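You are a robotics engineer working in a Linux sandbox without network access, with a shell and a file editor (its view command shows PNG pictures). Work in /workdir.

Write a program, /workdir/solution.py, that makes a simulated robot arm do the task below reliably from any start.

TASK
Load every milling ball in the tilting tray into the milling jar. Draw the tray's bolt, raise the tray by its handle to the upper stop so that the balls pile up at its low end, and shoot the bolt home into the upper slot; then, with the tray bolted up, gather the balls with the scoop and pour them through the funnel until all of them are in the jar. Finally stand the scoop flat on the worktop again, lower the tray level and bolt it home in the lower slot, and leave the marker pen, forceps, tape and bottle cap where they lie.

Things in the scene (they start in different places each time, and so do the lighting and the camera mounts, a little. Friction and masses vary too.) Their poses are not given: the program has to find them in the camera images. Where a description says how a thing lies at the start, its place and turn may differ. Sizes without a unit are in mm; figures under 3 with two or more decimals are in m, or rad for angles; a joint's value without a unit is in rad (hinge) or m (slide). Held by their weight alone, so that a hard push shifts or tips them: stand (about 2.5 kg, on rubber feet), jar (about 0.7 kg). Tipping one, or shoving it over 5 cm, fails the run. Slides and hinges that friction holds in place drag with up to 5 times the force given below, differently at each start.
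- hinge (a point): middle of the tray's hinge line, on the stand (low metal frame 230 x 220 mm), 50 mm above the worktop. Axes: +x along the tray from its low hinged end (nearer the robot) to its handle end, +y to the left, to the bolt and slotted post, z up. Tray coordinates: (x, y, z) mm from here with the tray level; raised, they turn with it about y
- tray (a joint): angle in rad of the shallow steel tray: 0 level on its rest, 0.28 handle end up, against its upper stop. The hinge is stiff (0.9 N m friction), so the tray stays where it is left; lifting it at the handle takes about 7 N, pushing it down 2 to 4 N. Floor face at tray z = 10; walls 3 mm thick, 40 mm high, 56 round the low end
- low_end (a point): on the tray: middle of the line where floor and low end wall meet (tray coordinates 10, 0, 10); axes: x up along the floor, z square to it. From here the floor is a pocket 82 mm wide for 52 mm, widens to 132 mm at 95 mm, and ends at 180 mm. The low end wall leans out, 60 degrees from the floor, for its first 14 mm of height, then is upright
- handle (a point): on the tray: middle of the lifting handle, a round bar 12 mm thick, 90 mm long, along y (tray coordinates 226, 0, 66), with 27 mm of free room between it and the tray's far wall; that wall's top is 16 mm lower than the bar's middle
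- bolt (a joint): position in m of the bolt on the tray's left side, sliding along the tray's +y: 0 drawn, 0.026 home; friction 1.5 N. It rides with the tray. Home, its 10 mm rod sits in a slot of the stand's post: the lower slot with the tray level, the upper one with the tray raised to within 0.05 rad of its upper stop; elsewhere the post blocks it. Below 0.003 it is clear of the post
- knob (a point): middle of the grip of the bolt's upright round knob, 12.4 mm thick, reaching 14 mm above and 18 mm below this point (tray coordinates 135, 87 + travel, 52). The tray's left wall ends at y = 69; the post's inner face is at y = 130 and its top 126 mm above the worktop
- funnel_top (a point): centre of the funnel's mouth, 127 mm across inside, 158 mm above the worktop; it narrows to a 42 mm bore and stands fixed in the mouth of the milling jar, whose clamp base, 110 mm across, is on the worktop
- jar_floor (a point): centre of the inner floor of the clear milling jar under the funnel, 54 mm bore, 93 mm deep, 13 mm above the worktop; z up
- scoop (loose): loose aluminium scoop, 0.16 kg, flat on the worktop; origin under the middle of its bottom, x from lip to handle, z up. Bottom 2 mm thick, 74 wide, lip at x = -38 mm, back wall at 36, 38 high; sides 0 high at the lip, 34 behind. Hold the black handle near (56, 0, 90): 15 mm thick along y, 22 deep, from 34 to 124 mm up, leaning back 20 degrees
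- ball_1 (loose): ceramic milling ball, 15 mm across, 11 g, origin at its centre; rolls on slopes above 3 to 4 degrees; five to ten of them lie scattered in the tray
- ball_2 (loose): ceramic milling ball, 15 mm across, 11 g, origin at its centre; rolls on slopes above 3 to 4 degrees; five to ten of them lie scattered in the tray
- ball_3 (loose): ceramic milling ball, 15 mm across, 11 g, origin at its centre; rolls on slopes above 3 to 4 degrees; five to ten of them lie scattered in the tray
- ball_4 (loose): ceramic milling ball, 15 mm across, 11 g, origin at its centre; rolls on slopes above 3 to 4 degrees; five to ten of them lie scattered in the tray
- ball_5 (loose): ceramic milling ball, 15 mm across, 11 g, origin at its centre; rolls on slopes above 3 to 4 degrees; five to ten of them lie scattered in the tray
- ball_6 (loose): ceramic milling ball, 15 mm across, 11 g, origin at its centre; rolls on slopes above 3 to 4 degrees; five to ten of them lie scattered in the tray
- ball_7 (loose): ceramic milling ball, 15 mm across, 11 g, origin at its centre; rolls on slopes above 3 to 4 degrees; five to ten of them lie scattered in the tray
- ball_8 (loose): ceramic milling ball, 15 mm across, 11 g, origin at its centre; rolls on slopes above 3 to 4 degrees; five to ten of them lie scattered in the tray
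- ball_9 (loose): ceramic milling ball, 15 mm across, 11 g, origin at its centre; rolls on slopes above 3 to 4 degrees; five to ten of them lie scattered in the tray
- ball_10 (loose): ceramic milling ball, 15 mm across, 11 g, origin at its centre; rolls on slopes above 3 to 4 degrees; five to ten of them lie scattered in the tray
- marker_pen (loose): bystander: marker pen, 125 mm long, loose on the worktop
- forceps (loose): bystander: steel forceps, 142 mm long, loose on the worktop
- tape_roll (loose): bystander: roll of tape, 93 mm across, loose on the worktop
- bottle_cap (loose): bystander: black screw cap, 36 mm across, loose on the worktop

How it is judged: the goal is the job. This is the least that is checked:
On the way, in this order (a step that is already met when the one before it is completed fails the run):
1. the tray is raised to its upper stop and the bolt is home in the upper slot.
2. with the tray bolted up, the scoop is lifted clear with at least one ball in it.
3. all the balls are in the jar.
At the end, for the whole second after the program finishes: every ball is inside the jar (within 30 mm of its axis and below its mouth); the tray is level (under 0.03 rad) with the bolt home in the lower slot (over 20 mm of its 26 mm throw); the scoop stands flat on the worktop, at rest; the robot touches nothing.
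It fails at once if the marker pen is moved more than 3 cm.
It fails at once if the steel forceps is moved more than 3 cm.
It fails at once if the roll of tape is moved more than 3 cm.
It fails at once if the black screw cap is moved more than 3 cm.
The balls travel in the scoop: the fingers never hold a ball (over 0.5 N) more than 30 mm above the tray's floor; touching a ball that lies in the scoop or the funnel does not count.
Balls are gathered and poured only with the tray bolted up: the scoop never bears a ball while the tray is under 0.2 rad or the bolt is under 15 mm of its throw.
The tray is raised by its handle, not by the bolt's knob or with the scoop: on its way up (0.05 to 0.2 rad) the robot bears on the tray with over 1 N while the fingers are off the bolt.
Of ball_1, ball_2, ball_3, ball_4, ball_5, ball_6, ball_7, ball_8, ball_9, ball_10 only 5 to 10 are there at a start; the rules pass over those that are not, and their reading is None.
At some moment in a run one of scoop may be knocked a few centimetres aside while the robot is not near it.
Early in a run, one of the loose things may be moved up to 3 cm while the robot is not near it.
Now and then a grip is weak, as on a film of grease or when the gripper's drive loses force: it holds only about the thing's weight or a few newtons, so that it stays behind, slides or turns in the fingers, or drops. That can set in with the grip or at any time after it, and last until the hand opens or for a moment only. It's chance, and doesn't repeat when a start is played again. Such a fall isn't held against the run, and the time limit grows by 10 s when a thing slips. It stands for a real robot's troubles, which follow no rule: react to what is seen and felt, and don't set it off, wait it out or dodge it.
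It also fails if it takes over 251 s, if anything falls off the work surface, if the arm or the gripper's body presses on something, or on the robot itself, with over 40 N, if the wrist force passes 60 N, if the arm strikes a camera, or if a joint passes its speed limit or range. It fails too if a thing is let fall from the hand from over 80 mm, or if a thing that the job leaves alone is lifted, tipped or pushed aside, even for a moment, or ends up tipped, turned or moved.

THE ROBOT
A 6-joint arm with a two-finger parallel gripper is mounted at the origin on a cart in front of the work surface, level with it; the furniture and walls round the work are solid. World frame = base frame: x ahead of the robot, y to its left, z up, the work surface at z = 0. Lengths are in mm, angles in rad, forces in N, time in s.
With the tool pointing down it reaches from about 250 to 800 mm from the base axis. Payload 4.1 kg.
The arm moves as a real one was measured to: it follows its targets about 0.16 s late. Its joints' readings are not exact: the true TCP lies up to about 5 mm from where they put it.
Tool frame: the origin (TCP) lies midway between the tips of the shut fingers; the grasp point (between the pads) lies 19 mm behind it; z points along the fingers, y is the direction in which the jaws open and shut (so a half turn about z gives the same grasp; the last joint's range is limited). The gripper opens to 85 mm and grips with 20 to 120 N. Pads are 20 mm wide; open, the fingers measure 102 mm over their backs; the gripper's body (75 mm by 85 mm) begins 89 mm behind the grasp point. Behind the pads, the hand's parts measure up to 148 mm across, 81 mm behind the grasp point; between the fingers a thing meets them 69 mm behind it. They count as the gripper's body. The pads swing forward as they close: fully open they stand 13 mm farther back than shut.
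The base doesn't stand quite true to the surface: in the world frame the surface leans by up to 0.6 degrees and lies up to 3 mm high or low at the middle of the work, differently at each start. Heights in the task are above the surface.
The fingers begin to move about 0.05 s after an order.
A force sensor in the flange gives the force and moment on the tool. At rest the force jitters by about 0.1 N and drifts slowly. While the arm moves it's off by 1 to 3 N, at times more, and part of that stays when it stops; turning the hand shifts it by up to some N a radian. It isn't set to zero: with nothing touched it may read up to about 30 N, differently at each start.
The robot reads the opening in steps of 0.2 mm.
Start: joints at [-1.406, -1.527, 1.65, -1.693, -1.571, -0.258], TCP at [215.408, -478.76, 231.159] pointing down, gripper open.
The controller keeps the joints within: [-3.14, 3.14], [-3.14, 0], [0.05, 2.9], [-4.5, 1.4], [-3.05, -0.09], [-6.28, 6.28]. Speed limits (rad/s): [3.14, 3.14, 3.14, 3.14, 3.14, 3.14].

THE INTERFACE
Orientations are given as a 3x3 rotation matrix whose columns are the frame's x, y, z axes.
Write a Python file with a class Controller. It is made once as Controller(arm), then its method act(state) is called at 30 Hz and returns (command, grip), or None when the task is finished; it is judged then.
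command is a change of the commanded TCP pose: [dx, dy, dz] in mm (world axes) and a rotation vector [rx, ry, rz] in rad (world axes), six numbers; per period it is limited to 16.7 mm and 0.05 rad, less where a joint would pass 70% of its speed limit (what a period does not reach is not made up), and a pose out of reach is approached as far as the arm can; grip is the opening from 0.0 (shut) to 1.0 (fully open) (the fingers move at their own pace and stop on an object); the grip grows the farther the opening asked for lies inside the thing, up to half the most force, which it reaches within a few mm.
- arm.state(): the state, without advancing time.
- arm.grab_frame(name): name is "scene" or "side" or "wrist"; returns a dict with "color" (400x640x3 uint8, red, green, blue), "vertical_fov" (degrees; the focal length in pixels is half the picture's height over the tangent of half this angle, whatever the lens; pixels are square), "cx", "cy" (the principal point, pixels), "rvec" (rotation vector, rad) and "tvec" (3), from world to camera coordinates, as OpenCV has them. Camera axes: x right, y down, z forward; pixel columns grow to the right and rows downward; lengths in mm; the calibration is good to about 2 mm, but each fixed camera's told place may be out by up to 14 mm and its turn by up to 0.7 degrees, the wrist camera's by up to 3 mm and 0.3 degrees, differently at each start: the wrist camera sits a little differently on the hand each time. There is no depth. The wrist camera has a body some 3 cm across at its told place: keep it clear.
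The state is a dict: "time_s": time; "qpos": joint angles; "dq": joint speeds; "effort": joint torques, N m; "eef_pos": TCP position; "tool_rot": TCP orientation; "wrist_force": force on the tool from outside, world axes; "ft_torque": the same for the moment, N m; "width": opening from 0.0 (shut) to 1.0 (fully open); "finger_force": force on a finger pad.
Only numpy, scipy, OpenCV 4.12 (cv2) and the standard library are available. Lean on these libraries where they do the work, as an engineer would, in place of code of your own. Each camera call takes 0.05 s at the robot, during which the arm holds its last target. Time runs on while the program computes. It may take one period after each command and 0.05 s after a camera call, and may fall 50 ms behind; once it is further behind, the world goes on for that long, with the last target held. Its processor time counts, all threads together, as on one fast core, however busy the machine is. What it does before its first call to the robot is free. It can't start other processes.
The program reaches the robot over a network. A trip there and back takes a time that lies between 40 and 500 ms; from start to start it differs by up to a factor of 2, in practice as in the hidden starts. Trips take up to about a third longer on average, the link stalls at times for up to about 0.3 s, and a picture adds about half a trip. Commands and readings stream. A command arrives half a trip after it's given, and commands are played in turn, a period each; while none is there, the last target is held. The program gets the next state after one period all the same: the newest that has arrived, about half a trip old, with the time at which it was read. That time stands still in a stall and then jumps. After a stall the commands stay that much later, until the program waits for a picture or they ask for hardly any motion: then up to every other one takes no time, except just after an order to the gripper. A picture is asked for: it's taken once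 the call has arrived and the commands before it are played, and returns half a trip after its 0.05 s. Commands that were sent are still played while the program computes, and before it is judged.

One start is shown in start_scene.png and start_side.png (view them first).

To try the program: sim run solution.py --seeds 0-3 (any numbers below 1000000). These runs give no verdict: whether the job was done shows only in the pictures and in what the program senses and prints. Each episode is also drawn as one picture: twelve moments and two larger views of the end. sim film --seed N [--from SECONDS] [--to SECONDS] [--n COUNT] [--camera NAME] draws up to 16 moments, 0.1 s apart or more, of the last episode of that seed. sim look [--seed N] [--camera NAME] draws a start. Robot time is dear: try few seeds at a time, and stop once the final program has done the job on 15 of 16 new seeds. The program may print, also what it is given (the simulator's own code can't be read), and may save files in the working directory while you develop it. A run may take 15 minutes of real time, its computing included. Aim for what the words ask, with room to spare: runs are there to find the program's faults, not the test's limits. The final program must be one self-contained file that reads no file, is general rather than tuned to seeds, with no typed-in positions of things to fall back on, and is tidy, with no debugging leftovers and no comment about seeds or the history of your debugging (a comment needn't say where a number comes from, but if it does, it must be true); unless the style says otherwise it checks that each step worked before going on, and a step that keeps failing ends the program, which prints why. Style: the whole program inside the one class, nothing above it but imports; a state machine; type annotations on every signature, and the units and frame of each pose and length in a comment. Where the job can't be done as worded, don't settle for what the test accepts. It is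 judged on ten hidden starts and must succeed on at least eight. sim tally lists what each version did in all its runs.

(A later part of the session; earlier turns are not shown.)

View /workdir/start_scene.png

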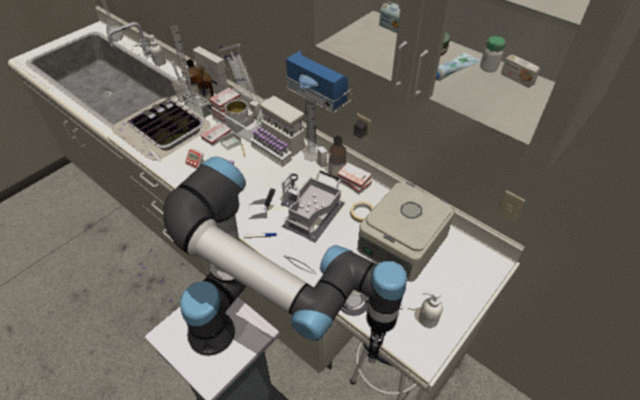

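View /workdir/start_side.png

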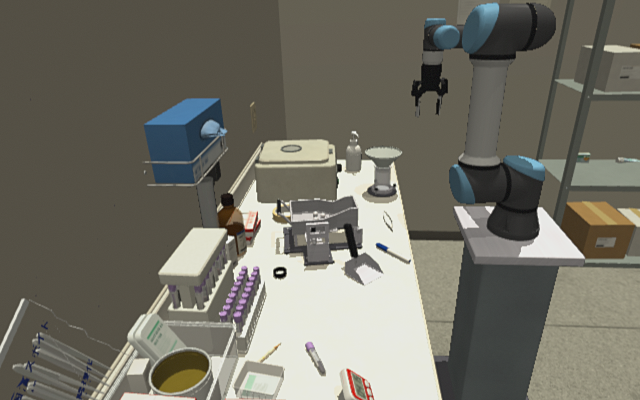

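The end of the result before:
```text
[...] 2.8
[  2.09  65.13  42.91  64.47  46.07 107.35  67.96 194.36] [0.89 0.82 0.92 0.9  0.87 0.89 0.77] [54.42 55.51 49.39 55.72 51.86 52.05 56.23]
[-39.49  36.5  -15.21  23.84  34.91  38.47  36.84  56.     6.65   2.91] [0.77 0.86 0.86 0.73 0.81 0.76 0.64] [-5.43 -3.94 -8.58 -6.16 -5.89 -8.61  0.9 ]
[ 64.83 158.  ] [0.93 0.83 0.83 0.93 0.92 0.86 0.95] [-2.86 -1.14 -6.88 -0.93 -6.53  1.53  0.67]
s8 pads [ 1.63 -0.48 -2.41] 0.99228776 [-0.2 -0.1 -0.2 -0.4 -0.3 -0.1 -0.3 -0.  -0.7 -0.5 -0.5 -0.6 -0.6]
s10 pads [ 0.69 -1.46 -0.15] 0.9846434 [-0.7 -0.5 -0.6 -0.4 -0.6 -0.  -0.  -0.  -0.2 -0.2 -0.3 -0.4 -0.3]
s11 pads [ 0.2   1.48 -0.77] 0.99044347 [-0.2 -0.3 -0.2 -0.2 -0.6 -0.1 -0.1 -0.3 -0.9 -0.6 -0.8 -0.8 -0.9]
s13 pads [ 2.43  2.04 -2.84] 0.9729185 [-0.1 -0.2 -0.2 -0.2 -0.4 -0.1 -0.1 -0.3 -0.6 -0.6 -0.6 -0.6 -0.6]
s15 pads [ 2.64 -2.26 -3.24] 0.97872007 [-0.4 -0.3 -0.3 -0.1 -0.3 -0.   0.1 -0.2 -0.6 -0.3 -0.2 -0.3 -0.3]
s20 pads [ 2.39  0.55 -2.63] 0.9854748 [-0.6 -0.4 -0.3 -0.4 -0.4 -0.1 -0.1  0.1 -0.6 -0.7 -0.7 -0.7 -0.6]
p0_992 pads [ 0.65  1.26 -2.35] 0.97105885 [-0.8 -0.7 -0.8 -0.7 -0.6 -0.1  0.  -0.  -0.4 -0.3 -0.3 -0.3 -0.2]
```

```bash
cd /workdir; cat > solution.py <<'E'
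from typing import Any, Callable, Generator, Iterable, Optional, Sequence

import cv2
import numpy as np
from scipy.spatial.transform import Rotation


class Controller:
    """Loads the milling balls from the tilting tray into the jar.

    A state machine: every state is a generator that yields one command per period and
    returns the name of the next state. Things are found by fitting edge models to the
    wrist camera's pictures.

    Lengths are in mm, angles in rad, forces in N and times in s. A pose is a 4x4 matrix,
    in the world frame unless said otherwise. The frames are:
      world   the robot's base, z up
      hand    at the TCP, z up along the hand, y across the jaws, camera on the -x side
      tray    at the hinge, x to the handle, y to the bolt, z square to the floor
      scoop   under the middle of its bottom, x from lip to handle, z up
      funnel  on the worktop under the funnel's axis, z up
    """

    Command = tuple[np.ndarray, float]
    Motion = Generator[Command, None, Any]
    View = dict[str, Any]
    Model = dict[str, Any]

    RATE = 30.0  # Hz
    TOOL_IN_HAND = np.diag([-1.0, 1.0, -1.0, 1.0])  # pose of the tool frame, hand frame
    FULL_OPENING = 85.0  # mm between the pads
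    PAD_DEPTH = 19.0  # mm from the TCP up to the grasp point, hand frame
    YAW_RANGE = (-2.0, 8.2)  # rad, world: hand yaws that keep the last joint in range
    TRAVEL_Z = 280.0  # mm, world: TCP above the things, wrist below the wall cabinet
    TRIES = 4

    # Hand positions (mm, world) for the first look round, and the regions searched
    # (x min, y min, x max, y max; mm, world).
    SURVEY = ((460, -330, 380), (480, -110, 380), (480, 110, 380), (460, 330, 380))
    TRAY_REGION = (330, -260, 600, 260)
    BENCH_REGION = (300, -540, 660, 540)

    HINGE_HEIGHT = 50.0  # mm above the worktop
    TRAY_UP = 0.28  # rad
    FLOOR_Z = 10.0  # mm, tray frame
    LOW_END_X = 10.0  # mm, tray frame
    HANDLE = (226.0, 0.0, 66.0)  # mm, tray frame
    KNOB = (135.0, 87.0, 52.0)  # mm, tray frame, bolt drawn
    THROW = 26.0  # mm along the tray's y
    LIP = (-38.0, 0.0, 0.0)  # mm, scoop frame
    SCOOP_GRASP = (54.0, 0.0, 84.0)  # mm, scoop frame
    FUNNEL_Z = 158.0  # mm above the worktop
    BALL_RADIUS = 7.5  # mm
    BEAD_RADIUS = 2.3  # mm, the rolled rim of the tray
    CARRY_PITCH = 0.38  # rad, world: the scoop's lip raised

    EDGE, BEAD, DARK = 0, 1, 2  # kinds of marks: any step, bright ridge, dark outline

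    class Failure(Exception):
        """A step cannot be completed."""

    def __init__(self, arm: Any) -> None:
        self.arm = arm
        self.state: dict[str, Any] = arm.state()
        self.target = self._hand()  # commanded pose of the hand
        self.yaw = float(self._angles(self.target)[0])  # rad, world, not wrapped
        self.opening = self.FULL_OPENING  # mm, commanded
        self.models = self._build_models()
        self.hand_in_camera = np.eye(4)  # pose of the hand, camera frame, as told
        self.mount = np.eye(4)  # correction to that pose, hand frame
        self.tray = np.eye(4)  # pose as last seen
        self.stand = np.eye(4)  # pose of the tray when level
        self.bolt = self.THROW  # mm of travel as last seen
        self.scoop = np.eye(4)  # pose on the worktop
        self.held = np.eye(4)  # pose of the scoop, hand frame
        self.funnel = np.eye(4)  # pose
        self.attempts: dict[str, int] = {}
        self.machine = self._run()

    def act(self, state: dict[str, Any]) -> Optional[Command]:
        self.state = state
        return next(self.machine, None)

    # ------------------------------------------------------------------ state machine

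    def _run(self) -> Motion:
        name = "survey"
        try:
            while name != "done":
                self.attempts[name] = self.attempts.get(name, 0) + 1
                if self.attempts[name] > 2 * self.TRIES:
                    raise self.Failure("the step keeps failing")
                self._say(name)
                name = yield from getattr(self, "_state_" + name)()
        except self.Failure as failure:
            self._say(f"giving up in {name}: {failure}")

    def _say(self, text: str) -> None:
        print(f"{self.state['time_s']:6.1f} s  {text}")

    def _state_survey(self) -> Motion:
        frame = self.arm.grab_frame("wrist")
        self.hand_in_camera = self._extrinsics(frame) @ self._hand()
        yield from self._move(self._pose((0, 0, 100)) @ self.target, settle=False)
        views = []
        for place in self.SURVEY:
            yield from self._move(self._pose(place, 0.0, -0.15))
            views.append(self._look())
        self._calibrate(views)
        self.tray = self._find("tray", views, self.TRAY_REGION, np.arange(-0.8, 0.81, 0.05), self.HINGE_HEIGHT)
        self.scoop = self._find("scoop", views, self.BENCH_REGION, np.arange(0, 6.28, 0.17))
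        self.funnel = self._find("funnel", views, self.BENCH_REGION, [0.0])
        self.stand = self.tray
        views = []
        for x in (190.0, 50.0):
            yield from self._move(self._tray_viewpoint(x))
            views.append(self._look())
        self.stand = self.tray = self._fit("tray", self.tray, views, (5, 5, 5, 0.006, 0.006, 0.03))[0]
        self.bolt = self._bolt_travel(views)
        self._say(f"bolt {self.bolt}")
        yield from self._slide_bolt(0.0)
        yield from self._inspect_tray()
        yield from self._swing_tray(self.TRAY_UP)
        yield from self._inspect_tray()
        yield from self._slide_bolt(self.THROW)
        yield from self._inspect_tray()
        return "fetch_scoop"

    def _state_fetch_scoop(self) -> Motion:
        self.opening = self.FULL_OPENING
        views = []
        for side in (70.0, -50.0):
            yield from self._travel(self._upright(self.scoop) @ self._pose((70, side, 220)))
            views.append(self._look())
        x, y = self.scoop[:2, 3]
        self.scoop = self._find("scoop", views, (x - 80, y - 80, x + 80, y + 80), np.arange(0, 6.28, 0.12))
        grasp = self._upright(self.scoop) @ self._pose(self.SCOOP_GRASP) @ self._pose((0, 0, -self.PAD_DEPTH))
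        self.opening = 50.0
        yield from self._move(grasp @ self._pose((0, 0, 80)), settle=False)
        yield from self._move(grasp, speed=120)
        yield from self._grip(0.0)
        self.held = np.linalg.inv(grasp) @ self.scoop
        self._see_held(self._look())
        yield from self._move(grasp @ self._pose((0, 0, 30)), speed=80)
        self._see_held(self._look())
        return "gather"

    def _state_gather(self) -> Motion:
        hover = self._lip_in_tray(62, 85, 0.1)
        yield from self._travel(hover)
        view = self._look()
        self._see_held(view)
        self._mask_scoop(view)
        self.tray, support = self._fit("tray", self.tray, [view], (2, 2, 2, 0.004, 0.004, 0.005))
        dip = -0.06
        yield from self._move(self._lip_in_tray(75, 4, dip), speed=120)
        self._look()
        down = -self.tray[:3, 2]
        gone = yield from self._touch(down, 9.0, 3.0)
        floor = 4 - (9.0 if gone is None else gone) + 0.7
        self._say(f"floor {floor}")
        yield from self._move(self._lip_in_tray(75, floor, dip), settle=False)
        yield from self._move(self._lip_in_tray(self.LOW_END_X + 4, floor, dip), speed=30)
        self._look()
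        gone = yield from self._touch(-self.tray[:3, 0], 8.0, 3.0)
        wall = self.LOW_END_X + 4 - (8.0 if gone is None else gone) + 1.2
        self._say(f"wall {wall}")
        yield from self._move(self._lip_in_tray(wall, floor, dip))
        self._look()

        def climb(share: float) -> np.ndarray:
            rise = 48.0 * share
            pitch = dip + (self.TRAY_UP + self.CARRY_PITCH - dip) * share
            return self._lip_in_tray(wall - min(rise, 14.0) * np.tan(np.pi / 6), floor + rise, pitch)

        yield from self._follow(climb, 3.0)
        yield from self._settle()
        self._look()
        yield from self._move(self._lip_in_tray(62, 120, self.TRAY_UP + self.CARRY_PITCH), speed=150)
        self._see_held(self._look())
        return "pour"

    def _state_pour(self) -> Motion:
        yaw = float(self._angles(self.stand)[0])
        centre = self._pose(self.funnel[:3, 3], yaw)
        yield from self._travel(self._lip_at(centre @ self._pose((60, 0, 225), 0, self.CARRY_PITCH)))
        view = self._look()
        self._see_held(view)
        self._mask_scoop(view)
        self.funnel = self._fit("funnel", self.funnel, [view], (4, 4, 2, 1e-3, 1e-3, 1e-3))[0]
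        centre = self._pose(self.funnel[:3, 3], yaw)
        yield from self._move(self._lip_at(centre @ self._pose((20, 0, self.FUNNEL_Z + 16), 0, 0.05)), speed=100, settle=False)
        yield from self._follow(lambda u: self._lip_at(centre @ self._pose((20, 0, self.FUNNEL_Z + 16 - 16 * u), 0, 0.05 - 0.45 * u)), 4.0)
        yield from self._settle()
        self._look()
        yield from self._move(self._lip_at(centre @ self._pose((50, 0, 200), 0, 0.0)))
        self._look()
        yield from self._travel(self._lip_in_tray(70, 100, self.TRAY_UP))
        self._see_held(self._look())
        return "park_scoop"

    def _state_park_scoop(self) -> Motion:
        above = self._upright(self.scoop) @ self._pose((0, 0, 4)) @ np.linalg.inv(self.held)
        yield from self._travel(above)
        gone = yield from self._touch(np.array([0.0, 0.0, -1.0]), 12.0, 3.0)
        self._say(f"table {gone}")
        yield from self._grip(50.0)
        yield from self._move(self.target @ self._pose((0, 0, 90)), settle=False)
        yield from self._inspect_tray()
        yield from self._slide_bolt(0.0)
        yield from self._inspect_tray()
        yield from self._swing_tray(0.0)
        yield from self._inspect_tray()
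        yield from self._slide_bolt(self.THROW)
        yield from self._inspect_tray()
        return "done"

    # ------------------------------------------------------------------ tray and bolt

    def _tray_viewpoint(self, x: float) -> np.ndarray:
        """Hand pose that shows the tray and the knob, from x mm along the level tray."""
        return self._upright(self.stand) @ self._pose((x, 105, 190), np.pi / 2)

    def _tray_angle(self) -> float:
        """Angle of the tray as last seen, rad."""
        return -float(self._angles(np.linalg.inv(self.stand) @ self.tray)[1])

    def _inspect_tray(self) -> Motion:
        """Looks at the tray and updates its pose and the bolt's travel."""
        self.opening = self.FULL_OPENING
        yield from self._travel(self._tray_viewpoint(70.0))
        views = [self._look()]
        fits = [self._fit("tray", self.stand @ self._pose((0, 0, 0), 0, -angle), views,
                          (1, 1, 0.5, 0.002, 0.03, 0.004))
                for angle in np.linspace(0.0, self.TRAY_UP, 5)]
        self.tray, support = max(fits, key=lambda fit: fit[1])
        self.bolt = self._bolt_travel(views)
        self._say(f"tray at {self._tray_angle():.3f} rad, bolt at {self.bolt:.1f} mm {support:.2f}")

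    def _slide_bolt(self, goal: float) -> Motion:
        """Takes the knob between the pads and slides the bolt to goal, mm of travel."""
        x, y, z = self.KNOB
        grasp = self.tray @ self._pose((x, y + self.bolt, z - 10), np.pi / 2)
        self.opening = 32.0
        yield from self._move(grasp @ self._pose((0, 0, 50)), settle=False)
        yield from self._move(grasp, speed=80)
        yield from self._grip(10.0)
        way = np.sign(goal - self.bolt) * self.tray[:3, 1]
        yield from self._move(self._pose(way * max(abs(goal - self.bolt) - 3, 0)) @ self.target, speed=25)
        gone = yield from self._touch(way, 6.0, 9.0)
        self._say(f"bolt end {gone}")
        yield from self._grip(32.0)
        yield from self._move(self.target @ self._pose((0, 0, 50)), settle=False)

    def _swing_tray(self, goal: float) -> Motion:
        """Takes the handle and turns the tray to goal, rad."""
        start, tray = self._tray_angle(), self.tray
        grasp = self._pose(self.HANDLE, np.pi / 2) @ self._pose((0, 0, -14))
        self.opening = 32.0
        yield from self._move(tray @ grasp @ self._pose((0, 0, 55)), settle=False)
        yield from self._move(tray @ grasp, speed=80)
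        yield from self._grip(0.0)
        sign = np.sign(goal - start)
        turn = goal - start - sign * 0.015
        yield from self._follow(lambda u: tray @ self._pose((0, 0, 0), 0, -turn * u) @ grasp, 2.5)
        yield from self._settle()
        way = np.cross(self.target[:3, 3] - tray[:3, 3], tray[:3, 1])
        gone = yield from self._touch(sign * way / np.linalg.norm(way), 8.0, 7.0)
        self._say(f"tray end {gone}")
        yield from self._grip(32.0)
        yield from self._move(self.target @ self._pose((0, 0, 55)), settle=False)

    def _bolt_travel(self, views: list[View]) -> float:
        """Travel of the bolt, mm, from where the knob's outline shows best."""
        fits = [self._fit("knob", self.tray @ self._pose((0, travel, 0)), views,
                          (0.7, 5, 0.3, 1e-4, 1e-4, 1e-4), (4, 2))
                for travel in np.linspace(0.0, self.THROW, 5)]
        knob, support = max(fits, key=lambda fit: fit[1])
        self._say(f"knob {(np.linalg.inv(self.tray) @ knob)[:3, 3]} {support}")
        return float((np.linalg.inv(self.tray) @ knob)[1, 3])

    # ------------------------------------------------------------------ scoop

    def _lip_at(self, lip: np.ndarray) -> np.ndarray:
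        """Hand pose that gives the middle of the held scoop's lip the pose lip."""
        return lip @ np.linalg.inv(self.held @ self._pose(self.LIP))

    def _lip_in_tray(self, x: float, height: float, pitch: float) -> np.ndarray:
        """Hand pose for the lip at x and height over the floor (mm), pitched (rad), tray frame."""
        return self._lip_at(self.tray @ self._pose((x, 0, self.FLOOR_Z + height), 0, pitch))

    def _see_held(self, view: View) -> None:
        scoop, support = self._fit("scoop", view["hand"] @ self.held, [view], (2, 1, 1, 0.004, 0.01, 0.01))
        held = np.linalg.inv(view["hand"]) @ scoop
        self._say(f"held {held[:3, 3]} {np.degrees(self._angles(held))} {support}")

    def _mask_scoop(self, view: View) -> None:
        corners = [(x, y, z) for y in (-41, 41) for x, z in ((-42, 0), (-16, 28), (40, 0), (40, 42))]
        self._mask(view, view["hand"] @ self.held, corners)

    # ------------------------------------------------------------------ motion

    def _hand(self) -> np.ndarray:
        """Pose of the hand as last read."""
        tool = np.eye(4)
        tool[:3, :3], tool[:3, 3] = self.state["tool_rot"], self.state["eef_pos"]
        return tool @ self.TOOL_IN_HAND

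    def _command(self, pose: np.ndarray) -> Command:
        """The command that takes the hand's target to pose."""
        shift = pose[:3, 3] - self.target[:3, 3]
        turn = Rotation.from_matrix(pose[:3, :3] @ self.target[:3, :3].T).as_rotvec()
        self.target = pose
        self.yaw += self._wrap(self._angles(pose)[0] - self.yaw)
        return np.r_[shift, turn], self.opening / self.FULL_OPENING

    def _wait(self, seconds: float) -> Motion:
        for _ in range(round(seconds * self.RATE)):
            yield self._command(self.target)

    def _settle(self) -> Motion:
        """Waits until the readings show the arm at rest at its target."""
        for tick in range(round(1.5 * self.RATE)):
            yield self._command(self.target)
            error = np.linalg.norm(self._hand()[:3, 3] - self.target[:3, 3])
            if tick > 4 and error < 0.15 + 0.08 * max(tick - 15, 0) and np.abs(self.state["dq"]).max() < 0.01:
                return

    def _follow(self, path: Callable[[float], np.ndarray], seconds: float) -> Motion:
        """Leads the hand smoothly through the poses path(0) to path(1)."""
        count = int(np.ceil(seconds * self.RATE))
        for share in np.arange(1, count + 1) / count:
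            yield self._command(path(share * share * (3 - 2 * share)))

    def _move(self, goal: np.ndarray, speed: float = 400.0, settle: bool = True) -> Motion:
        """Moves the hand straight to goal, at up to speed mm/s."""
        start = np.r_[self.target[:3, 3], self.yaw, self._angles(self.target)[1:]]
        end = np.r_[goal[:3, 3], self._angles(goal)]
        end[3] = self.yaw + self._wrap(end[3] - self.yaw)
        end[3] += 2 * np.pi * (int(end[3] < self.YAW_RANGE[0]) - int(end[3] > self.YAW_RANGE[1]))
        span = end - start
        distance = np.linalg.norm(span[:3])
        seconds = max(1.5 * distance / speed, 1.5 * np.linalg.norm(span[3:]) / 1.3, np.sqrt(distance / 250), 0.2)
        yield from self._follow(lambda u: self._pose((start + u * span)[:3], *(start + u * span)[3:]), seconds)
        if settle:
            yield from self._settle()

    def _travel(self, goal: np.ndarray) -> Motion:
        """Moves the hand to goal, over the things on the bench if it is far."""
        if np.linalg.norm(goal[:2, 3] - self.target[:2, 3]) > 180 or abs(self._wrap(self._angles(goal)[0] - self.yaw)) > 0.5:
            for pose in (self.target, goal):
                yield from self._move(self._pose((0, 0, max(self.TRAVEL_Z - pose[2, 3], 0))) @ pose, settle=False)
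        yield from self._move(goal, speed=250)

    def _touch(self, way: np.ndarray, reach: float, force: float) -> Motion:
        """Creeps along the unit vector way (world) until force N more resist.

        Returns how far the hand had gone then, mm, or None if nothing came within reach mm.
        """
        start = self.target
        origin, rest = self._hand()[:3, 3], self.state["wrist_force"]
        step = 3.0 / self.RATE
        for tick in range(1, round(reach / step) + 15):
            yield self._command(self._pose(way * min(tick * step, reach)) @ start)
            if (rest - self.state["wrist_force"]) @ way > force:
                gone = float((self._hand()[:3, 3] - origin) @ way)
                yield from self._move(self._pose(way * gone) @ start, settle=False)
                return gone
        return None

    def _grip(self, opening: float) -> Motion:
        """Orders an opening, mm, and waits for the fingers to come to rest."""
        self.opening = opening
        before, began, widths = self.state["width"], self.state["time_s"], {}
        while self.state["time_s"] - began < 2.5:
            yield self._command(self.target)
            widths[self.state["time_s"]] = self.state["width"]
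            recent = list(widths.values())[-5:]
            if abs(recent[-1] - before) > 0.03 and len(recent) == 5 and np.ptp(recent) < 0.004:
                return

    # ------------------------------------------------------------------ vision

    def _extrinsics(self, frame: dict[str, Any]) -> np.ndarray:
        """Pose of the world, camera frame, as told with a picture."""
        pose = np.eye(4)
        pose[:3, :3], pose[:3, 3] = Rotation.from_rotvec(frame["rvec"]).as_matrix(), frame["tvec"]
        return pose

    def _look(self) -> View:
        """Takes a wrist picture; "free" marks the pixels that the hand does not hide."""
        frame = self.arm.grab_frame("wrist")
        rows = frame["color"].shape[0]
        focal = rows / 2 / np.tan(np.radians(frame["vertical_fov"] / 2))  # pixels
        colour = cv2.GaussianBlur(frame["color"].astype(np.float32), (0, 0), 0.6)
        view = {
            "hand": np.linalg.inv(self._extrinsics(frame)) @ self.hand_in_camera,
            "lens": np.array([[focal, 0, frame["cx"]], [0, focal, frame["cy"]], [0, 0, 1]]),
            "colour": colour,
            "grey": cv2.transform(colour, np.full((1, 3), 1 / 3)),
            "free": np.zeros(colour.shape[:2], np.uint8),
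        }
        view["free"][2:-2, 2:-2] = 1
        gap = self.state["width"] * self.FULL_OPENING / 2
        tip = 13.0 * self.state["width"] ** 2
        for side in (-1, 1):
            finger = [(x, side * y, tip - 2) for x in (-14, 14) for y in (gap - 2, gap + 10)]
            finger += [(x, side * y, tip + 45) for x in (-18, 18) for y in (gap - 2, gap + 28)]
            self._mask(view, view["hand"], finger)
            self._mask(view, view["hand"], [(x, side * y, z) for x in (-20, 0) for y, z in ((gap, 55), (gap + 28, 55), (10, 85), (76, 85), (76, 120))])
        self._mask(view, view["hand"], [(x, y, 100) for x in (-40, 0) for y in (-45, 45)])
        return view

    def _mask(self, view: View, pose: np.ndarray, corners: Sequence[Sequence[float]]) -> None:
        """Marks as hidden the pixels behind a convex body; corners in mm, frame pose."""
        pixels = self._project(view, pose, np.array(corners, float)).round().astype(np.int32)
        cv2.fillConvexPoly(view["free"], cv2.convexHull(pixels), 0)

    def _to_camera(self, view: View) -> np.ndarray:
        """Pose of the world, camera frame, corrected for the mount."""
        return self.hand_in_camera @ self.mount @ np.linalg.inv(view["hand"])

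    def _project(self, view: View, pose: np.ndarray, points: np.ndarray) -> np.ndarray:
        """Pixels of points given in mm in the frame pose."""
        rays = self._apply(self._to_camera(view) @ pose, points) @ view["lens"].T
        return rays[..., :2] / rays[..., 2:]

    def _calibrate(self, views: list[View]) -> None:
        """Corrects the camera's place on the hand from the outline of the open pads."""
        own = [dict(view, hand=np.eye(4), free=np.ones_like(view["free"])) for view in views]
        self.mount, support = self._fit("pads", np.eye(4), own, (3, 3, 3, 1e-5, 1e-5, 1e-5))
        self._say(f"mount {self.mount[:3, 3]} {support}")
        if support < 0.5:
            raise self.Failure("the finger pads do not show in the wrist camera")

    def _marks(self, corners: Iterable[Sequence[float]], kind: int, step: float = 5.0) -> np.ndarray:
        """Rows of point (mm), unit tangent and kind along a polyline."""
        corners = np.array(list(corners), float)
        spans = np.diff(corners, axis=0)
        lengths = np.linalg.norm(spans, axis=1)
        ends = np.cumsum(lengths)
        along = np.arange(step / 2, ends[-1], step)
        index = np.searchsorted(ends, along)
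        tangents = spans[index] / lengths[index, None]
        points = corners[index + 1] - tangents * (ends[index] - along)[:, None]
        return np.c_[points, tangents, np.full(len(along), kind)]

    def _build_models(self) -> dict[str, Model]:
        """Edge marks and the corner points of a black convex part, mm, each in its own frame."""
        def paired(half: list[tuple[float, float, float]], kind: int, step: float = 5.0) -> np.ndarray:
            mirrored = [(x, -y, z) for x, y, z in half[::-1]]
            return np.vstack([self._marks(half, kind, step), self._marks(mirrored, kind, step)])

        turn = np.linspace(0, 2 * np.pi, 49)
        circle = np.c_[np.cos(turn), np.sin(turn), 0 * turn]
        rim = [(0.2, 0, 66), (0.2, 42.8, 66), (62, 42.8, 49), (105, 67.8, 49), (191.8, 67.8, 49), (191.8, 0, 49)]
        bar = np.vstack([6 * circle[:, [0, 2, 1]] + self.HANDLE + (0, y, 0) for y in (-45, 45)])
        knob = np.vstack([radius * circle + self.KNOB + (0, 0, z) for radius, z in ((6.2, -17), (6.2, 11), (4, 14))])
        side = [(-38, 0, 1), (-38, 36.5, 1), (-14, 36.5, 23), (36.5, 36.5, 36), (36.5, 12, 37)]
        section = np.vstack([4 * circle + (x, y, 0) for x in (-7, 7) for y in (-3.5, 3.5)])
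        handle = self._apply(self._pose((56, 0, 90), 0, np.radians(20)), np.vstack([section + (0, 0, z) for z in (-56, 34)]))
        pad = [(11, 42.5, 40), (11, 42.5, 13), (-11, 42.5, 13), (-11, 42.5, 40)]
        return {
            "tray": {"marks": paired(rim, self.BEAD, 6.0), "black": bar},
            "knob": {"marks": np.zeros((0, 7)), "black": knob},
            "scoop": {"marks": paired(side, self.EDGE, 4.0), "black": handle,
                      "core": self._marks([(40, 0, 46), (66, 0, 118)], self.DARK, 6.0)},
            "funnel": {"marks": self._marks(64.8 * circle + (0, 0, self.FUNNEL_Z), self.EDGE, 6.0)},
            "pads": {"marks": paired(pad, self.DARK, 3.0)},
        }

    def _match(self, model: Model, pose: np.ndarray, view: View, reach: int) -> tuple[np.ndarray, ...]:
        """Searches up to reach pixels across each of a model's edges.

        Returns, per visible mark, the pixel offset's derivatives by the pose (own frame),
        the offset found and a weight for its contrast.
        """
        marks = model["marks"]
        if "black" in model:
            pixels = self._project(view, pose, model["black"]).astype(np.float32)
            hull = cv2.convexHull(pixels, returnPoints=False).ravel()
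            marks = np.vstack([marks, self._marks(model["black"][np.r_[hull, hull[0]]], self.DARK, 3.0)])
        points, kind = marks[:, :3], marks[:, 6:]
        pixels = self._project(view, pose, points)
        tangent = self._project(view, pose, points + marks[:, 3:6]) - pixels
        tangent /= np.linalg.norm(tangent, axis=1, keepdims=True) + 1e-9
        normal = np.c_[tangent[:, 1], -tangent[:, 0]]
        depth = self._apply(self._to_camera(view) @ pose, points)[:, 2:]
        half = np.where(kind == self.BEAD, self.BEAD_RADIUS * view["lens"][0, 0] / depth, 0.0)
        offsets = np.arange(-reach - 2, reach + 2.01, 0.5)

        def steps(shift: np.ndarray) -> tuple[np.ndarray, np.ndarray]:
            line = pixels[:, None] + normal[:, None] * (offsets + shift)[..., None]
            grid = np.vstack([line + k * tangent[:, None] for k in (-2, 0, 2)]).astype(np.float32)
            grey = cv2.remap(view["grey"], grid, None, cv2.INTER_LINEAR).reshape(3, len(marks), -1).mean(0)
            free = cv2.remap(view["free"], grid, None, cv2.INTER_NEAREST).reshape(3, len(marks), -1)
            return (grey[:, 4:] - grey[:, :-4]) / (grey.mean(1, keepdims=True) + 25), free.min((0, 2)) > 0

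        (rise, near_free), (fall, far_free) = steps(-half), steps(half)
        bead = np.sqrt((np.maximum(rise, -0.4 * rise) + 0.004) * (np.maximum(-fall, 0.4 * fall) + 0.004))
        response = np.where(kind == self.EDGE, np.abs(rise), np.where(kind == self.DARK, rise, bead))
        left, middle, right, offsets = response[:, :-2], response[:, 1:-1], response[:, 2:], offsets[3:-3]
        merit = np.sqrt(np.maximum(middle, 0)) * np.exp(-0.5 * (offsets / reach) ** 2)
        merit *= (middle >= left) & (middle > right)
        best = np.arange(len(marks)), merit.argmax(1)
        curve = np.minimum(left[best] - 2 * middle[best] + right[best], -1e-6)
        weight = np.clip((middle[best] - 0.015) / 0.06, 0, 1) * (merit[best] > 0)
        found = (offsets[best[1]] + 0.25 * (left[best] - right[best]) / curve) * (weight > 0)
        nudges = np.array([np.tile(axis, (len(marks), 1)) for axis in np.eye(3)] + [np.cross(axis, points) for axis in np.eye(3)])
        slopes = ((self._project(view, pose, points + 1e-4 * nudges) - pixels) * normal).sum(2).T / 1e-4
        seen = near_free & far_free
        return slopes[seen], found[seen], weight[seen]

    def _fit(self, name: str, guess: np.ndarray, views: list[View], spread: Sequence[float],
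             reaches: Sequence[int] = (7, 4, 2, 2)) -> tuple[np.ndarray, float]:
        """Refines a model's pose; spread is the doubt in guess (3 mm, 3 rad; own frame).

        Returns the pose and the share of the visible marks that lie on an edge.
        """
        prior = np.diag(np.array(spread, float) ** -2)
        pose, total = guess, np.zeros(6)
        for reach in reaches:
            matches = [self._match(self.models[name], pose, view, reach) for view in views]
            slopes, found, weight = (np.concatenate(column) for column in zip(*matches))
            change = np.zeros(6)
            for _ in range(6):
                weighted = slopes.T * weight / (1 + (4 * (found - slopes @ change) / reach) ** 2)
                change = np.linalg.solve(weighted @ slopes + prior, weighted @ found - prior @ total)
            total += change
            pose = guess @ self._pose(total[:3], *total[:2:-1])
        return pose, float(weight[np.abs(found - slopes @ change) < 1].sum() / max(len(weight), 10))

    def _find(self, name: str, views: list[View], region: Sequence[float], yaws: Sequence[float],
              height: float = 0.0) -> np.ndarray:
        """Pose of a thing that stands level, height mm up, somewhere in region (mm, world)."""
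        cell = 2.5  # mm
        model = self.models[name]
        marks = np.vstack([model["marks"][::3], model.get("core", np.zeros((0, 7)))])
        margin = np.linalg.norm(marks[:, :2], axis=1).max() + 2 * cell
        columns, rows = np.ceil((np.array(region[2:]) - region[:2]) / cell).astype(int)
        size = (columns + int(2 * margin / cell), rows + int(2 * margin / cell))
        keys = [(4 * round((z + height) / 4), kind == self.DARK) for z, kind in marks[:, [2, 6]]]
        layers = {key: self._layer(views, (region[0] - margin, region[1] - margin, key[0]), size, cell, key[1])
                  for key in set(keys)}
        scores = np.zeros((len(yaws), rows, columns), np.float32)
        for score, yaw in zip(scores, yaws):
            cells = np.round((self._apply(self._pose((margin, margin, 0), yaw), marks[:, :3])) / cell).astype(int)
            doubled = 2 * (np.arctan2(marks[:, 4], marks[:, 3]) + yaw)
            for (i, j, _), key, angle in zip(cells, keys, doubled):
                for layer, gain in zip(layers[key], (1.5,) if key[1] else (np.cos(angle), np.sin(angle))):
                    score += np.float32(gain) * layer[j:j + rows, i:i + columns]
        k, j, i = np.unravel_index(scores.argmax(), scores.shape)
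        guess = self._pose((region[0] + i * cell, region[1] + j * cell, height), yaws[k])
        pose, support = self._fit(name, guess, views, (8, 8, 4, 0.005, 0.005, 0.1))
        self._say(f"{name} {pose[:3, 3]} {np.degrees(self._angles(pose))} {scores.max() / len(marks):.2f} {support:.2f}")
        if support < 0.35:
            raise self.Failure(f"the {name} is not to be seen")
        return pose

    def _layer(self, views: list[View], origin: Sequence[float], size: tuple[int, int], cell: float,
               black: bool) -> list[np.ndarray]:
        """What the views agree on in a level plane with its corner at origin (mm, world).

        One map of blackness, or two of edge direction (cosine and sine of the doubled angle).
        """
        plane = np.array([[cell, 0, origin[0]], [0, cell, origin[1]], [0, 0, origin[2]], [0, 0, 1]])
        total, count = 0.0, 0.7
        for view in views:
            if "log" not in view:
                view["log"] = np.log(view["grey"] + 25)
                dip = cv2.morphologyEx(view["log"], cv2.MORPH_BLACKHAT, np.ones((45, 45), np.uint8))
                view["black"] = np.clip(4 * dip - 3, -1, 1)
            warp = view["lens"] @ self._to_camera(view)[:3] @ plane
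            image, free = (cv2.warpPerspective(view[key], warp, size, flags=cv2.INTER_LINEAR | cv2.WARP_INVERSE_MAP)
                           for key in ("black" if black else "log", "free"))
            free = cv2.erode(free, np.ones((3, 3), np.uint8)).astype(np.float32)
            if black:
                maps = image[None]
            else:
                gx, gy = cv2.Sobel(image, cv2.CV_32F, 1, 0), cv2.Sobel(image, cv2.CV_32F, 0, 1)
                maps = np.array([gy * gy - gx * gx, -2 * gx * gy]) / (gx * gx + gy * gy + 0.1)
            total, count = total + maps * free, count + free
        return [cv2.GaussianBlur(layer, (0, 0), 0.8) for layer in total / count]

    # ------------------------------------------------------------------ geometry

    @staticmethod
    def _pose(place: Sequence[float], yaw: float = 0.0, pitch: float = 0.0, roll: float = 0.0) -> np.ndarray:
        """Pose from a place (mm) and turns about z, then y, then x (rad)."""
        pose = np.eye(4)
        pose[:3, :3], pose[:3, 3] = Rotation.from_euler("ZYX", (yaw, pitch, roll)).as_matrix(), place
        return pose

    @staticmethod
    def _angles(pose: np.ndarray) -> np.ndarray:
        """Yaw, pitch and roll of a pose, rad."""
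        return Rotation.from_matrix(pose[:3, :3]).as_euler("ZYX")

    def _upright(self, pose: np.ndarray) -> np.ndarray:
        """The pose without its pitch and roll."""
        return self._pose(pose[:3, 3], self._angles(pose)[0])

    @staticmethod
    def _apply(pose: np.ndarray, points: np.ndarray) -> np.ndarray:
        return points @ pose[:3, :3].T + pose[:3, 3]

    @staticmethod
    def _wrap(angle: float) -> float:
        return float((angle + np.pi) % (2 * np.pi) - np.pi)
E
cat > devtail.py <<'E'


import pickle, os, time, traceback
np.set_printoptions(precision=2, suppress=True, linewidth=170)
Base = Controller
class Rec:
    def __init__(s, arm): s.arm = arm; s.last = None
    def state(s): return s.arm.state()
    def grab_frame(s, n): s.last = s.arm.grab_frame(n); return s.last
class Controller(Base):
    def __init__(s, arm):
        s.V = []; s.log = []; s.txt = []; s.nsave = 0; s.id = f"{time.time():.3f}"; s.nl = 0
        s.f = open(f"runs/{s.id}.pkl", "wb")
        super().__init__(Rec(arm))
    def dump(s, kind, x): pickle.dump((kind, x), s.f); s.f.flush()
    def _say(s, t): super()._say(t); s.dump('say', (s.state['time_s'], t))
    def _look(s):
        v = super()._look()
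        s.dump('view', dict(frame=s.arm.last, state=s.state, target=s.target, **{k: getattr(s, k) for k in ('tray','stand','held','scoop','funnel','mount','hand_in_camera','bolt')}))
        return v
    def act(s, st):
        try: r = super().act(st)
        except Exception: traceback.print_exc(); r = None
        s.dump('log', np.r_[st['time_s'], st['eef_pos'], s.target[:3, 3], st['wrist_force'], st['ft_torque'], st['width'] * 85, st['finger_force'], s.opening])
        return r
E
cat > go.sh <<'E'
#!/bin/bash
# usage: go.sh seed...
mkdir -p runs logs; cat solution.py devtail.py > dev.py
for s in "$@"; do sim run dev.py --seeds $s > logs/$s.txt 2>&1; cat logs/$s.txt; mv $(ls -t runs/1*.*.pkl | head -1) runs/s$s.pkl; done
E
chmod +x go.sh
cat > lib.py <<'E'
import pickle,numpy as np,cv2,importlib
from solution import Controller
np.set_printoptions(precision=2,suppress=True,linewidth=170)
def load(s):
    f=open(f'runs/s{s}.pkl','rb');o={'view':[],'log':[],'say':[]}
    try:
        while 1: k,x=pickle.load(f);o[k].append(x)
    except Exception: pass
    o['log']=np.array(o['log']);return o
class Arm:
    def __init__(s,r): s.r=r
    def state(s): return s.r['state']
    def grab_frame(s,n): return s.r['frame']
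def ctl(r):
    c=Controller(Arm(r))
    for k in ('tray','stand','held','scoop','funnel','mount','hand_in_camera','bolt'): setattr(c,k,r[k])
    return c,c._look()
def tile(ims,n,fn='m.png'):
    ims=list(ims)
    while len(ims)%n: ims.append(ims[0]*0)
    cv2.imwrite(fn,np.vstack([np.hstack(ims[i:i+n]) for i in range(0,len(ims),n)]))
def draw(c,v,items,k=2):
    im=cv2.resize(v['colour'][...,::-1].astype('uint8'),None,fx=k,fy=k,interpolation=cv2.INTER_CUBIC)
    for n,T in items:
        m=c.models[n]
        for u in c._project(v,T,m['marks'][:,:3]): cv2.circle(im,tuple(np.clip((u+.5)*k-.5,-9999,9999).round().astype(int)),1,(0,0,255),-1)
        if 'black' in m: cv2.polylines(im,[cv2.convexHull(((c._project(v,T,m['black'])+.5)*k-.5).round().astype(np.int32))],True,(0,255,0))
    return im
def plot(o,t0,t1,fn='m.png'):
    L=o['log'];L=L[(L[:,0]>=t0)&(L[:,0]<=t1)];W=1600;ims=[]
    for name,Y in (('F',L[:,7:10]-L[0,7:10]),('M',L[:,10:13]-L[0,10:13]),('w,ff,cmd',L[:,13:16]),('pos',L[:,1:4]-L[0,1:4])):
        im=np.full((280,W,3),255,np.uint8);lo,hi=Y.min()-1e-3,Y.max()+1e-3
        X=(L[:,0]-t0)/(t1-t0)*W
        for t in range(int(t0),int(t1)+1,1 if t1-t0<45 else 5): x=int((t-t0)/(t1-t0)*W);cv2.line(im,(x,0),(x,280),(225,)*3);cv2.putText(im,str(t),(x,278),0,.35,(0,0,0))
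        for y in np.linspace(lo,hi,6): yy=int(265-(y-lo)/(hi-lo)*255);cv2.line(im,(0,yy),(W,yy),(225,)*3);cv2.putText(im,f'{y:.2f}',(0,yy),0,.4,(0,0,0))
        for y,col in zip(Y.T,((0,0,255),(0,160,0),(255,0,0))): cv2.polylines(im,[np.c_[X,265-(y-lo)/(hi-lo)*255].astype(np.int32)],False,col)
        cv2.putText(im,name,(60,20),0,.6,(0,0,0));ims.append(im)
    tile(ims,1,fn)
E
./go.sh 13
```

```text
seed 13: stopped at 80.89 s: the force at the wrist passed 60 N (80.89 s, 0.3 s of it while the program computed)
  peaks (forces smoothed over 0.04 s; joint_speed as a share of its limit): {'wrist_N': 60.15, 'joint_speed': 0.59}
  printed:
       0.0 s  survey
       8.8 s  mount [-2.39  2.03  2.97] 0.9564247131347656
       8.8 s  tray [474.68 156.35  50.53] [-0.29  0.45  0.04] 0.50 0.81
       8.8 s  scoop [ 501.25 -111.19   -6.58] [-121.65    0.05    0.13] 0.61 0.79
       8.8 s  funnel [487.32 426.22  -0.26] [-0.22 -0.08  0.3 ] 0.44 0.88
      13.2 s  knob [ 0.14 23.05 -0.04] 1.0
      13.2 s  bolt 23.054296063635434
      20.3 s  bolt end None
      22.7 s  knob [ 0.09 -0.18 -0.01] 1.0
      22.7 s  tray at 0.004 rad, bolt at -0.2 mm 0.86
      32.4 s  tray end None
      34.9 s  knob [-0.3   0.07  0.01] 1.0
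      34.9 s  tray at 0.261 rad, bolt at 0.1 mm 0.91
      42.0 s  bolt end 4.464514755708982
      44.1 s  knob [-0.21 26.39 -0.  ] 1.0
      44.1 s  tray at 0.261 rad, bolt at 26.4 mm 0.90
      44.1 s  fetch_scoop
      50.3 s  scoop [ 512.14 -153.26   -0.61] [-112.26    0.09   -0.03] 0.44 0.71
      53.2 s  held [-54.04   0.14 -64.99] [-0.14 -0.06  0.01] 0.5609555840492249
      54.5 s  held [-54.2    0.14 -65.3 ] [-0.05 -0.33  0.04] 0.7202310562133789
      54.5 s  gather
      58.8 s  held [-54.4   -0.17 -64.54] [ 0.05 -0.1   0.02] 0.6348389387130737
      63.6 s  floor -2.587023868248788
      69.6 s  wall 11.431368459737497
      76.1 s  held [-56.02  -0.57 -63.59] [ 0.38  0.46 -0.03] 0.7821862101554871
      76.1 s  pour
      79.7 s  held [-54.17  -0.37 -63.63] [ 0.24 -0.02 -0.01] 0.8872954249382019
seed 13 drawn, picture: /workdir/pics/film_16_13.png
1 run
```

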